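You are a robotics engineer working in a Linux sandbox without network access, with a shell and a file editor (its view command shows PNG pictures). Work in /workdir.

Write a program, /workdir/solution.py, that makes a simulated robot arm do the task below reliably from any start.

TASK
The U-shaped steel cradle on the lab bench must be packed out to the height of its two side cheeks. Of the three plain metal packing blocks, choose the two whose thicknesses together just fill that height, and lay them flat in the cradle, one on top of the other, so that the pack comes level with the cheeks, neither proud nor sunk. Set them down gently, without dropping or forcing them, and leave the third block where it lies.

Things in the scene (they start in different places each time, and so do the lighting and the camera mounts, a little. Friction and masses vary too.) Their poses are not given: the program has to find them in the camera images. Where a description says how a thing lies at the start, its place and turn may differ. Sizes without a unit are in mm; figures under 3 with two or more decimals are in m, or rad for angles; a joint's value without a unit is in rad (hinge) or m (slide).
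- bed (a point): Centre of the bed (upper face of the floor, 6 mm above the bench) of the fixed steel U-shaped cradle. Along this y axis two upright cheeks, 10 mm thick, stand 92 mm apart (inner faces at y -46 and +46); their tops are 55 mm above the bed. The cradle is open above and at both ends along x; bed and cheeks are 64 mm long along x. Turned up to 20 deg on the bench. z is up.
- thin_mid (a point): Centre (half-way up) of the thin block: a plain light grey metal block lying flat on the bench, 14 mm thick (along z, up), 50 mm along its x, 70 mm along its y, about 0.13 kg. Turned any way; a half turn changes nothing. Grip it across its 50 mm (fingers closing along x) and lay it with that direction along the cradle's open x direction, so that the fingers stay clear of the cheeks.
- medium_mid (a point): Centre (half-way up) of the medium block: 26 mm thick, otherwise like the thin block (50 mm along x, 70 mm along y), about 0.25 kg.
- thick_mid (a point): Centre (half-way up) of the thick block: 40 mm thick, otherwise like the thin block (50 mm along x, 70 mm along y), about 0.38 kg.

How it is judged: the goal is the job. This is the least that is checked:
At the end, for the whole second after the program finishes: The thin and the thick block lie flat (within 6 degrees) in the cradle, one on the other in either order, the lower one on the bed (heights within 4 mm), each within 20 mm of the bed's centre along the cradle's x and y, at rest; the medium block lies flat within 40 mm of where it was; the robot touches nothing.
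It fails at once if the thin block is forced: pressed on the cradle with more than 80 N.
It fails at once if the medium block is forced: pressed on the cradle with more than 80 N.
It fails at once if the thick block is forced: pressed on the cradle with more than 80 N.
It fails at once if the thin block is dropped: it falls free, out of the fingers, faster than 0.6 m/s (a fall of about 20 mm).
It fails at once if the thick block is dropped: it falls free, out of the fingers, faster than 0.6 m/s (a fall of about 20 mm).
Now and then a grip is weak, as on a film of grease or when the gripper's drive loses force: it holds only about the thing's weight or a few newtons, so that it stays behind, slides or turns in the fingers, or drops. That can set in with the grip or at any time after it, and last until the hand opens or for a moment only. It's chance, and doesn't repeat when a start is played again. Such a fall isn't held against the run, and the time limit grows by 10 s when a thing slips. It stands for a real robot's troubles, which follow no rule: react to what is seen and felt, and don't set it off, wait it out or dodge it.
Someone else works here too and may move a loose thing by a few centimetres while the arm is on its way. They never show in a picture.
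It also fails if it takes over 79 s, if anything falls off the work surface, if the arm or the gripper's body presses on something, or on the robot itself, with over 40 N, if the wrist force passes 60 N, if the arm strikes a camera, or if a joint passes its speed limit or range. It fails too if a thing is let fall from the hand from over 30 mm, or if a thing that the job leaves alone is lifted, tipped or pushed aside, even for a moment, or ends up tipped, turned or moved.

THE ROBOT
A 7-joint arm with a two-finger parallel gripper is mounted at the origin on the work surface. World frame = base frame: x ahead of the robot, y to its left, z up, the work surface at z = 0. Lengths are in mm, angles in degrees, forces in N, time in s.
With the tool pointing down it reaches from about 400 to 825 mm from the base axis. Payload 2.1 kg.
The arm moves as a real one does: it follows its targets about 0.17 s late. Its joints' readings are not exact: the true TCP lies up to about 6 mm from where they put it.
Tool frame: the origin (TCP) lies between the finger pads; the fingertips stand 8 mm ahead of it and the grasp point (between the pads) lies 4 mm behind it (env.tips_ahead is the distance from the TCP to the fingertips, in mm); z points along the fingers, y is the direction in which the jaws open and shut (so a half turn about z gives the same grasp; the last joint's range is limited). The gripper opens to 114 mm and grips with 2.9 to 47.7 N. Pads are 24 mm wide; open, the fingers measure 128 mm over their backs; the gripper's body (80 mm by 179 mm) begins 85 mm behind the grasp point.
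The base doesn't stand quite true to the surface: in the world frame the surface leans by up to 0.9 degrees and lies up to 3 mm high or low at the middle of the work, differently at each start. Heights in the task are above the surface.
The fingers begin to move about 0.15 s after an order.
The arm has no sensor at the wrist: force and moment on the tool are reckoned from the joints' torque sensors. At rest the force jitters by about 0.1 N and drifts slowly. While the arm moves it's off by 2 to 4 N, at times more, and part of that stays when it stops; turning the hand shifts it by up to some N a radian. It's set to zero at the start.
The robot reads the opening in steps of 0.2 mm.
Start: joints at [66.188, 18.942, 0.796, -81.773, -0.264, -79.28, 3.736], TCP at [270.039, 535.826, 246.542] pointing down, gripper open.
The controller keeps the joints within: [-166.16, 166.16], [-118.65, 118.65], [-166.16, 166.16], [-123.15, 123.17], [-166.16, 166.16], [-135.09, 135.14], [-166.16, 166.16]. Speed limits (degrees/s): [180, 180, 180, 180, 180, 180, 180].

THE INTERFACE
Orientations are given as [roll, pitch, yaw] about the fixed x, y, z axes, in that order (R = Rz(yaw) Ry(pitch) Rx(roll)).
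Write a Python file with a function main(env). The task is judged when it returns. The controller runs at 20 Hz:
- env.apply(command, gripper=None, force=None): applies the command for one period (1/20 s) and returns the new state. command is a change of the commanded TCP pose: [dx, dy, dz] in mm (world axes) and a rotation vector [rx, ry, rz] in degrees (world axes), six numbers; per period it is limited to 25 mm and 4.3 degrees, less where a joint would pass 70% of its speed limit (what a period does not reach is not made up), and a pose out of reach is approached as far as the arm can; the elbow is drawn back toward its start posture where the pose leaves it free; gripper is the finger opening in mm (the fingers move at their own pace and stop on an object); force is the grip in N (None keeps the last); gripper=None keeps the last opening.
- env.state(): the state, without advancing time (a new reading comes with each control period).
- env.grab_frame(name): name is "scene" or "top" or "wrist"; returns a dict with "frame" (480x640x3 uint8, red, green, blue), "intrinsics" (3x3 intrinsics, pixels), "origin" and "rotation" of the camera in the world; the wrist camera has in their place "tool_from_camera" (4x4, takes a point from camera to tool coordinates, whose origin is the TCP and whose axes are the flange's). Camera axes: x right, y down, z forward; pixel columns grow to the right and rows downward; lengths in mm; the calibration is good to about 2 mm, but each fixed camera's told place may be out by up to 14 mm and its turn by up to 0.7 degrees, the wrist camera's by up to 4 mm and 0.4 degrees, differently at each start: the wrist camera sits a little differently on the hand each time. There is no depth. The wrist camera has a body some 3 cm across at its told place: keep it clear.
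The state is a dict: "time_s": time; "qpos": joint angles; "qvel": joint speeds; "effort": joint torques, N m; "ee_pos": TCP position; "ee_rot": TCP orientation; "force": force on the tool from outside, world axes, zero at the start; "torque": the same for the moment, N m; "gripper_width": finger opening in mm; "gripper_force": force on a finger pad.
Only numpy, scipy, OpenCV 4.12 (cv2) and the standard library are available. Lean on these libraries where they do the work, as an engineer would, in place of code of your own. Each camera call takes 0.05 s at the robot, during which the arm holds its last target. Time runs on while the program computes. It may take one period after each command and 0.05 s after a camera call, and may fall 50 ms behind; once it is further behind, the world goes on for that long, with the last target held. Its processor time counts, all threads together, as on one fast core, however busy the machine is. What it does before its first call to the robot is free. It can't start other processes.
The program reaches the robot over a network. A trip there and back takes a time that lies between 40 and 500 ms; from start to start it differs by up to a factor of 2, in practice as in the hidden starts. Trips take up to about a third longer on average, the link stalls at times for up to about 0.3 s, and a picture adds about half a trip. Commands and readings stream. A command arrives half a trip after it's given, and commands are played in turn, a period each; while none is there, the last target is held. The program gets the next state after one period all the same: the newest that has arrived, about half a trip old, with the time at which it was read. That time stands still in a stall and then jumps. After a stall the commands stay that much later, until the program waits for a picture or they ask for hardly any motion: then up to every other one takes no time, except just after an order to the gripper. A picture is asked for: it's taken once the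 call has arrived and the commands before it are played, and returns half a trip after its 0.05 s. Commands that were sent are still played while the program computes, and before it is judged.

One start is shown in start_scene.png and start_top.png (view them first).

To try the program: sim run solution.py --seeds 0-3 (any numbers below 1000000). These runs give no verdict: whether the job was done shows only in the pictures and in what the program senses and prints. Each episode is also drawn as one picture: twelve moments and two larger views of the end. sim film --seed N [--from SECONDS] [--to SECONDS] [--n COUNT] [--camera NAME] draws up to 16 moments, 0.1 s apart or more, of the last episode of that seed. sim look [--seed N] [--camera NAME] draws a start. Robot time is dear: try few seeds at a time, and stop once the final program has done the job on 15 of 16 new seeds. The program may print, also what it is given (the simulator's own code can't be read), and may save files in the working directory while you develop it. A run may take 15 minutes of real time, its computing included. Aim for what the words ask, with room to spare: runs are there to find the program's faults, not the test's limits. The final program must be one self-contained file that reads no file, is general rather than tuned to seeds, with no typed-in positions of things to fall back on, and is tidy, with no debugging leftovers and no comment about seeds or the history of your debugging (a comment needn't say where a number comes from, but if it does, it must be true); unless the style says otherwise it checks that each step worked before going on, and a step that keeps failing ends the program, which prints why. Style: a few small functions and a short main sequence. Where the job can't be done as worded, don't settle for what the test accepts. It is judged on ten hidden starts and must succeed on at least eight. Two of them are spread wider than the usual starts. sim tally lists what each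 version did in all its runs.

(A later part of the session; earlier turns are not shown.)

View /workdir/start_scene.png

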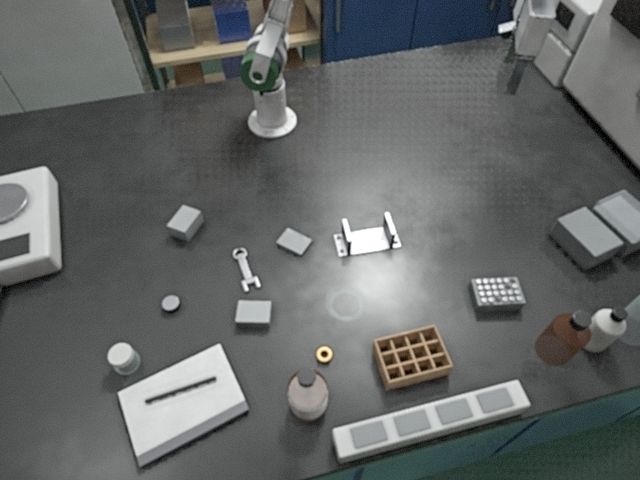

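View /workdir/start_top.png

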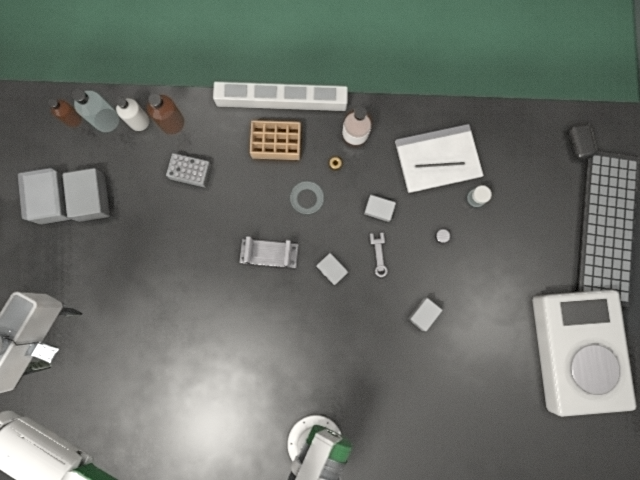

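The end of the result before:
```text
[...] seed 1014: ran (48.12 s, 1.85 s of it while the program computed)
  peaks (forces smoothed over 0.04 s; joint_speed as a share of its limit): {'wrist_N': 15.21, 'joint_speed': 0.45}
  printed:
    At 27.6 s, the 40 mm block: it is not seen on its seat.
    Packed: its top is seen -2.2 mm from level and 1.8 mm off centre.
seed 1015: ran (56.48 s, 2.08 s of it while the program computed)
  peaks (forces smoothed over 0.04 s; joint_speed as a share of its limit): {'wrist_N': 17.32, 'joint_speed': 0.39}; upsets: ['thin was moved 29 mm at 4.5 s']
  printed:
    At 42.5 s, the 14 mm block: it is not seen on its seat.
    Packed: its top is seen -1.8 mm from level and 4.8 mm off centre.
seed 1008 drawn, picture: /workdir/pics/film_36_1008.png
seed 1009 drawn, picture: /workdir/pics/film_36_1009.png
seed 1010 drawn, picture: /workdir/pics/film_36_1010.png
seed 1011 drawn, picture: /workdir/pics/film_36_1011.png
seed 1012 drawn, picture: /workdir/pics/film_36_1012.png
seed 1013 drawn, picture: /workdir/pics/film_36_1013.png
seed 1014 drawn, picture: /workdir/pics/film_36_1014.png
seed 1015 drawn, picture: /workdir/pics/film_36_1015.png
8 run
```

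```bash
cd /workdir; python3 -c "
import cv2,numpy as np,glob
I=[]
for s in range(1000,1016):
    im=cv2.imread(glob.glob(f'pics/film_*_{s}.png')[0])
    t=np.hstack([cv2.resize(im[720:1000,230:400],(170,280)),cv2.resize(im[0:225,0:300][70:210,20:260],(240,140)).repeat(1,0).__array__().tolist() and np.vstack([im[70:210,20:260],im[520:660,920:1160]])])
    cv2.putText(t,str(s),(3,14),0,.5,(0,255,255),1);I.append(t)
cv2.imwrite('m.png',np.vstack([np.hstack(I[i:i+4]) for i in range(0,16,4)]))"; sim film --seed 1013 --from 35.5 --to 43 --n 12 --camera wrist;  sim film --seed 1015 --from 38 --to 56 --n 12 --camera wrist; sim tally
```

View /workdir/m.png

```text
picture: /workdir/pics/part_2_1013.png
picture: /workdir/pics/part_3_1015.png
version 1, grab.py: 1 runs, on seeds 0; peak wrist force 0 N, highest fall 0 mm, largest shift of a thing to be left alone 0 mm
version 2, explore.py: 1 runs, on seeds 0; peak wrist force 26 N, highest fall 0 mm, largest shift of a thing to be left alone 0 mm
version 3, dev.py: 2 runs, on seeds 0-1; peak wrist force 18 N, highest fall 0 mm, largest shift of a thing to be left alone 0 mm
version 4, dev.py: 4 runs, on seeds 1-4; peak wrist force 13 N, highest fall 0 mm, largest shift of a thing to be left alone 0 mm
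version 5, dev.py: 4 runs, on seeds 4,120,232,265; peak wrist force 16 N, highest fall 0 mm, largest shift of a thing to be left alone 0 mm
version 6, dev.py: 8 runs, on seeds 5-12; peak wrist force 15 N, highest fall 0 mm, largest shift of a thing to be left alone 0 mm
version 7, solution.py as it stands: 16 runs, on seeds 1000-1015; peak wrist force 21 N, highest fall 1 mm, largest shift of a thing to be left alone 60 mm
```

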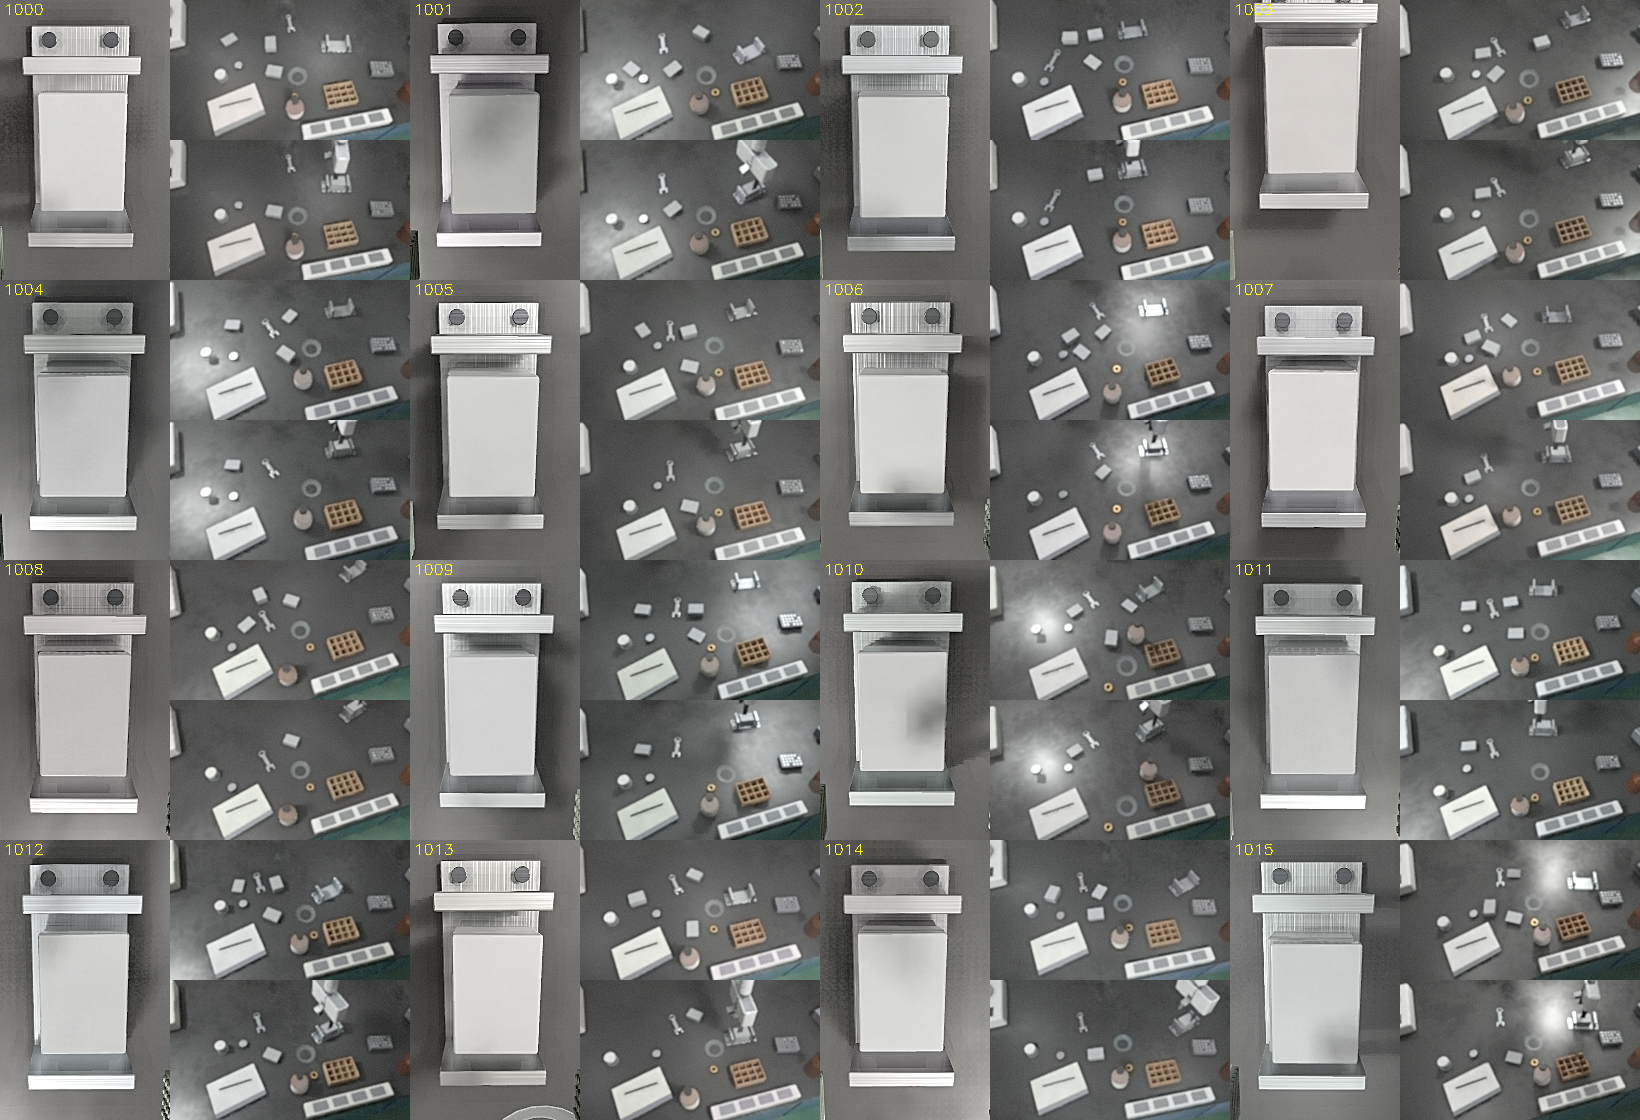

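```bash
cd /workdir; python3 -c "
import cv2,numpy as np,glob
I=[]
for s in range(1000,1016):
    im=cv2.imread(glob.glob(f'pics/film_*_{s}.png')[0])
    a=cv2.cvtColor(im[0:225,0:300],6);b=cv2.cvtColor(im[450:675,900:1200],6)
    t=cv2.resize(np.dstack([a,a,b])[40:210,20:260],None,fx=2,fy=2,interpolation=cv2.INTER_CUBIC)
    cv2.putText(t,str(s),(3,14),0,.5,(0,255,255),1);I.append(t)
cv2.imwrite('m.png',np.vstack([np.hstack(I[i:i+4]) for i in range(0,16,4)]))"
```

View /workdir/m.png

View /workdir/pics/part_2_1013.png

View /workdir/pics/part_3_1015.png

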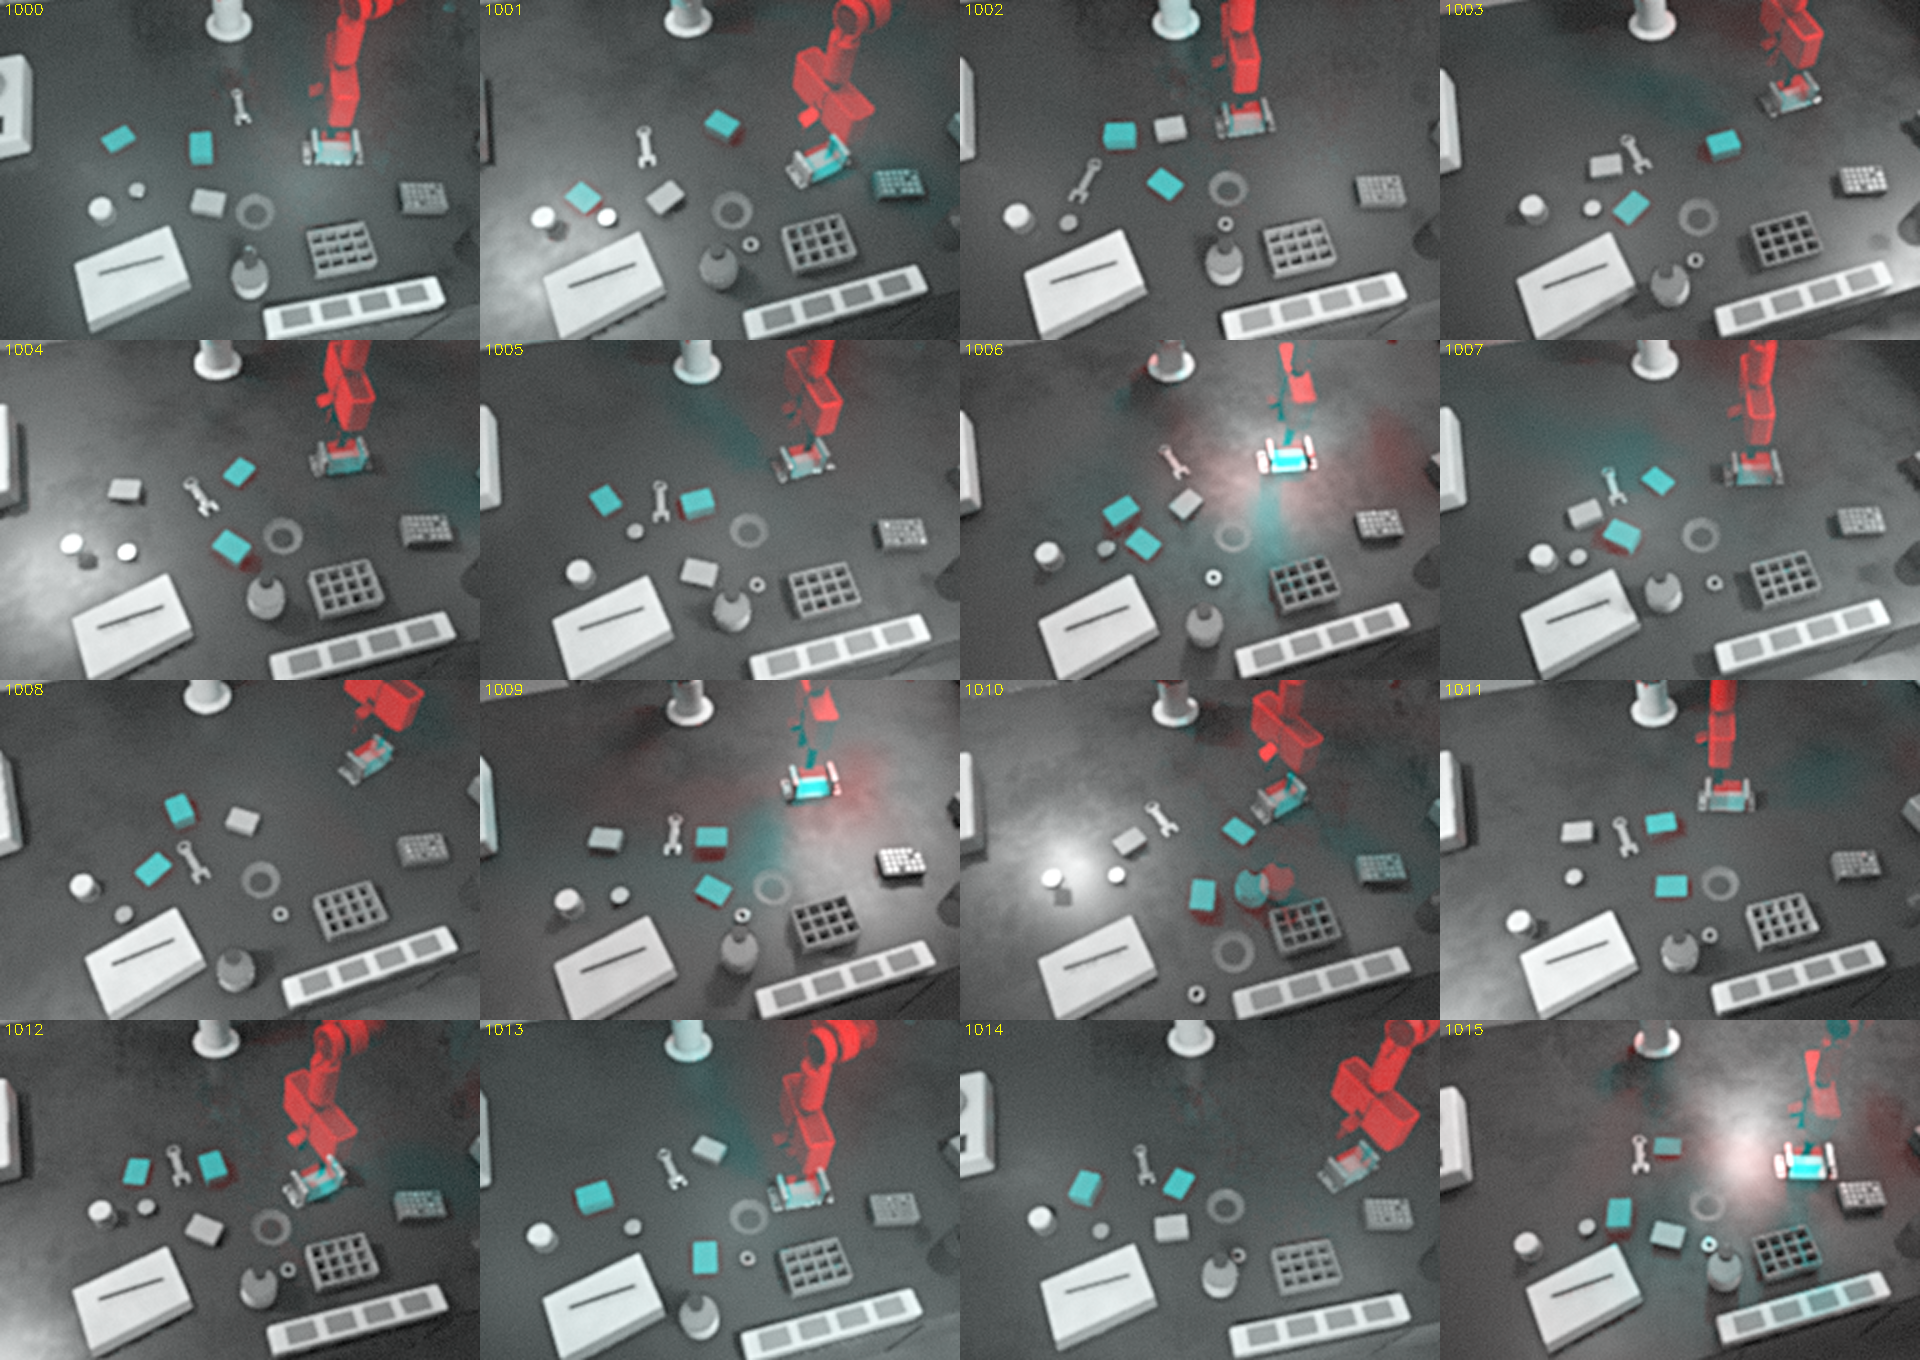

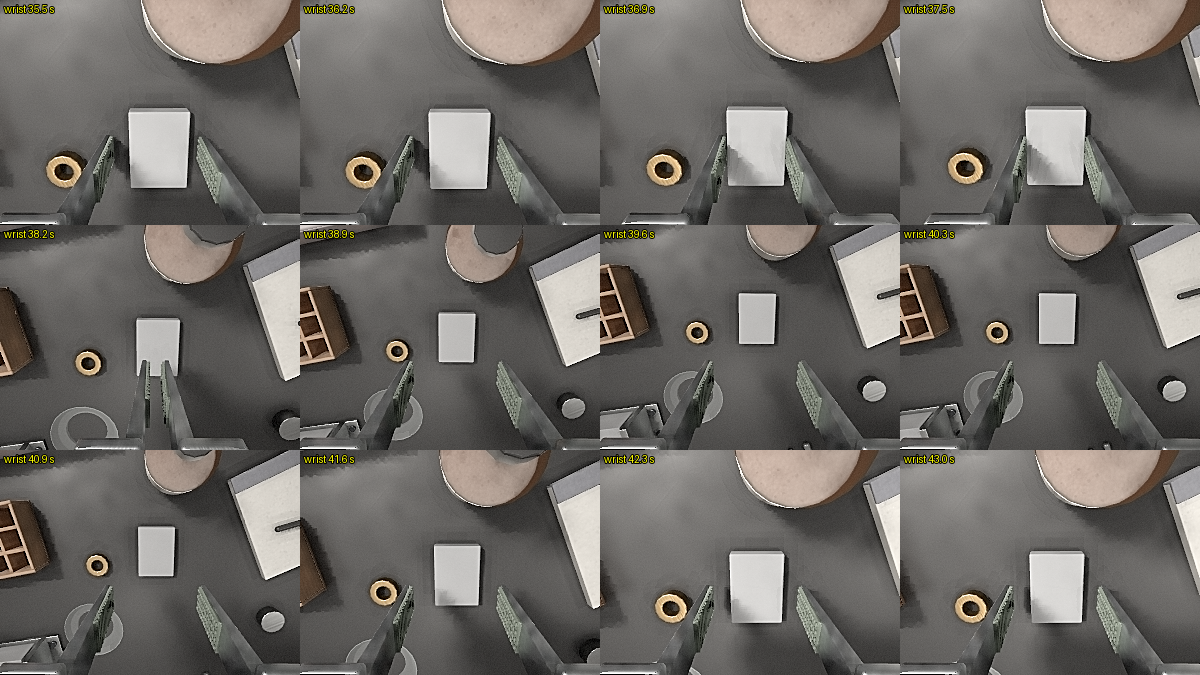

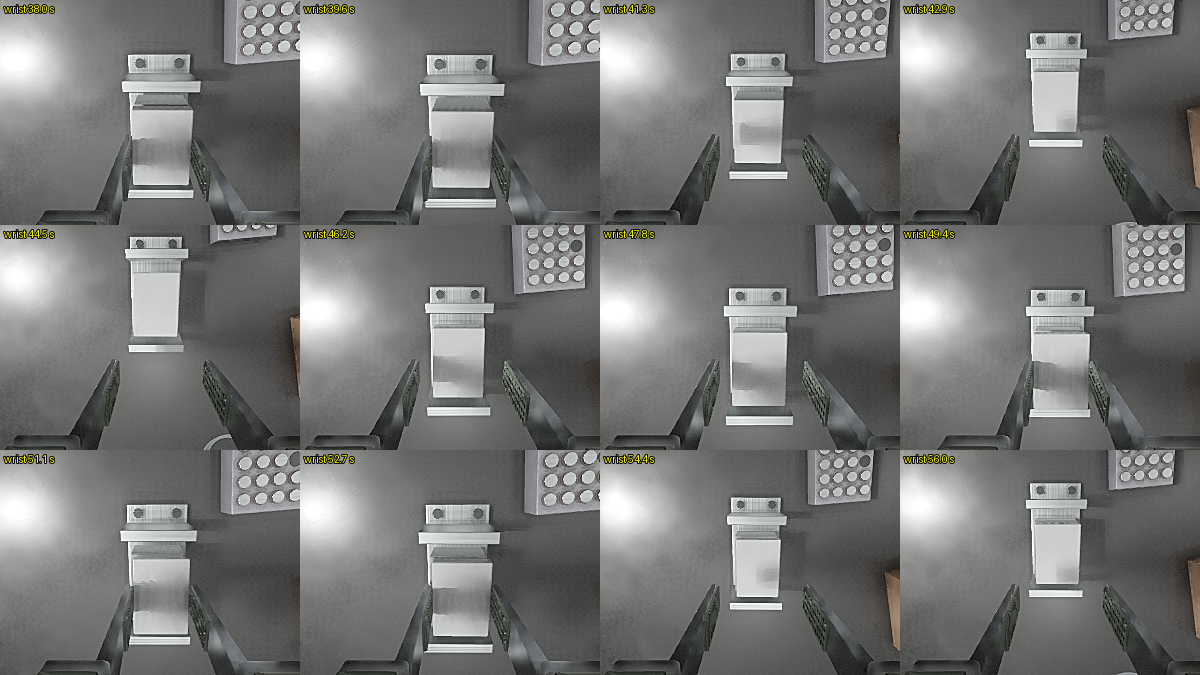

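```bash
cd /workdir; sim film --seed 1010 --from 0 --to 22 --n 16 --camera scene; sim film --seed 1010 --from 16.5 --to 20.5 --n 16 --camera wrist; sim look --seed 1010 --camera top
```

```text
picture: /workdir/pics/part_4_1010.png
picture: /workdir/pics/part_5_1010.png
picture: /workdir/pics/look_199.png
```

View /workdir/pics/part_4_1010.png

View /workdir/pics/part_5_1010.png

View /workdir/pics/look_199.png

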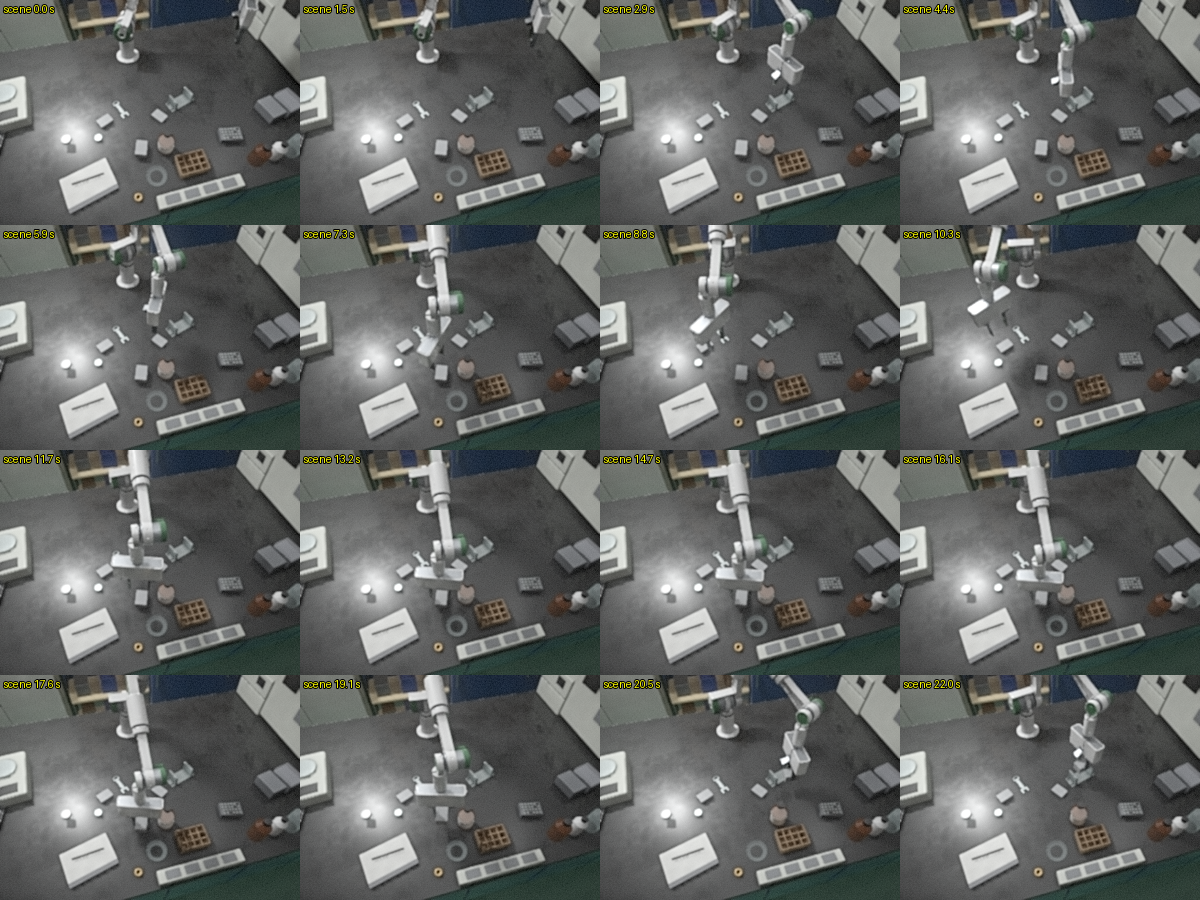

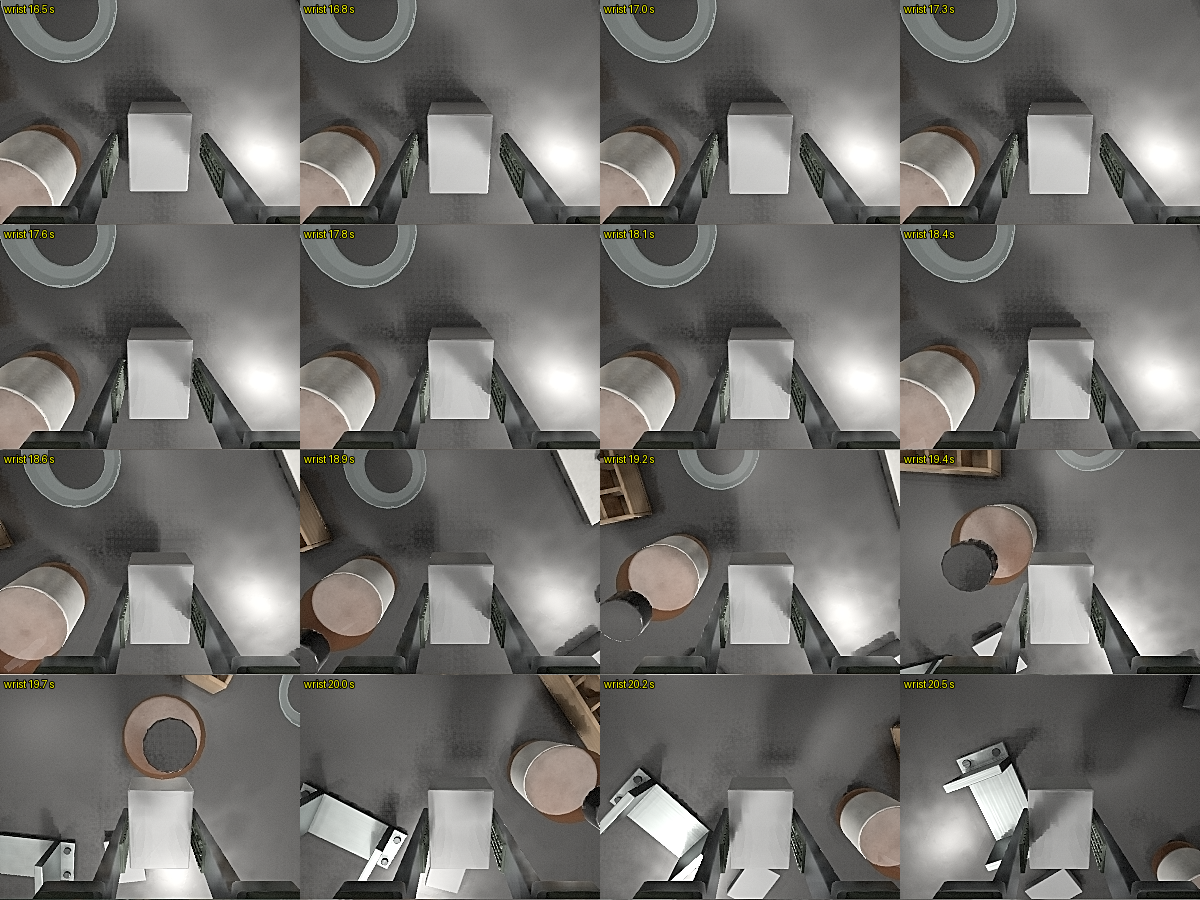

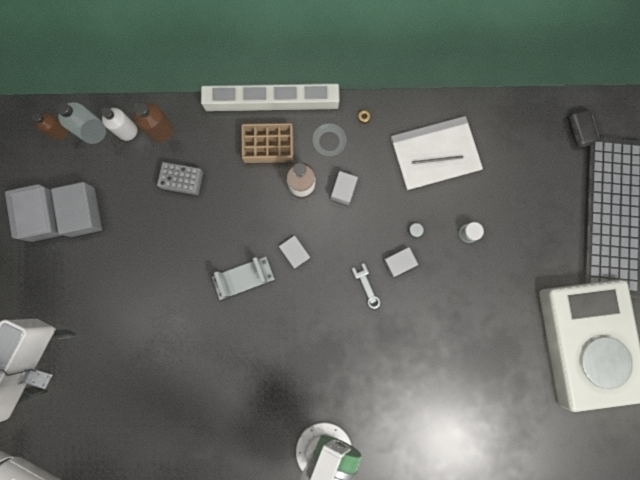

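```bash
cd /workdir; python3 -c "
import pickle,cv2,numpy as np
d=pickle.load(open('data/s_358222.pkl','rb'))
a=d['top']['frame'][90:170,335:415,::-1];b=d['scene']['frame'][:,:,::-1]
cv2.imwrite('m.png',np.hstack([cv2.resize(a,None,fx=12,fy=12,interpolation=cv2.INTER_CUBIC),cv2.resize(b[320:480,220:380],None,fx=6,fy=6,interpolation=cv2.INTER_CUBIC)]))"
```

View /workdir/m.png

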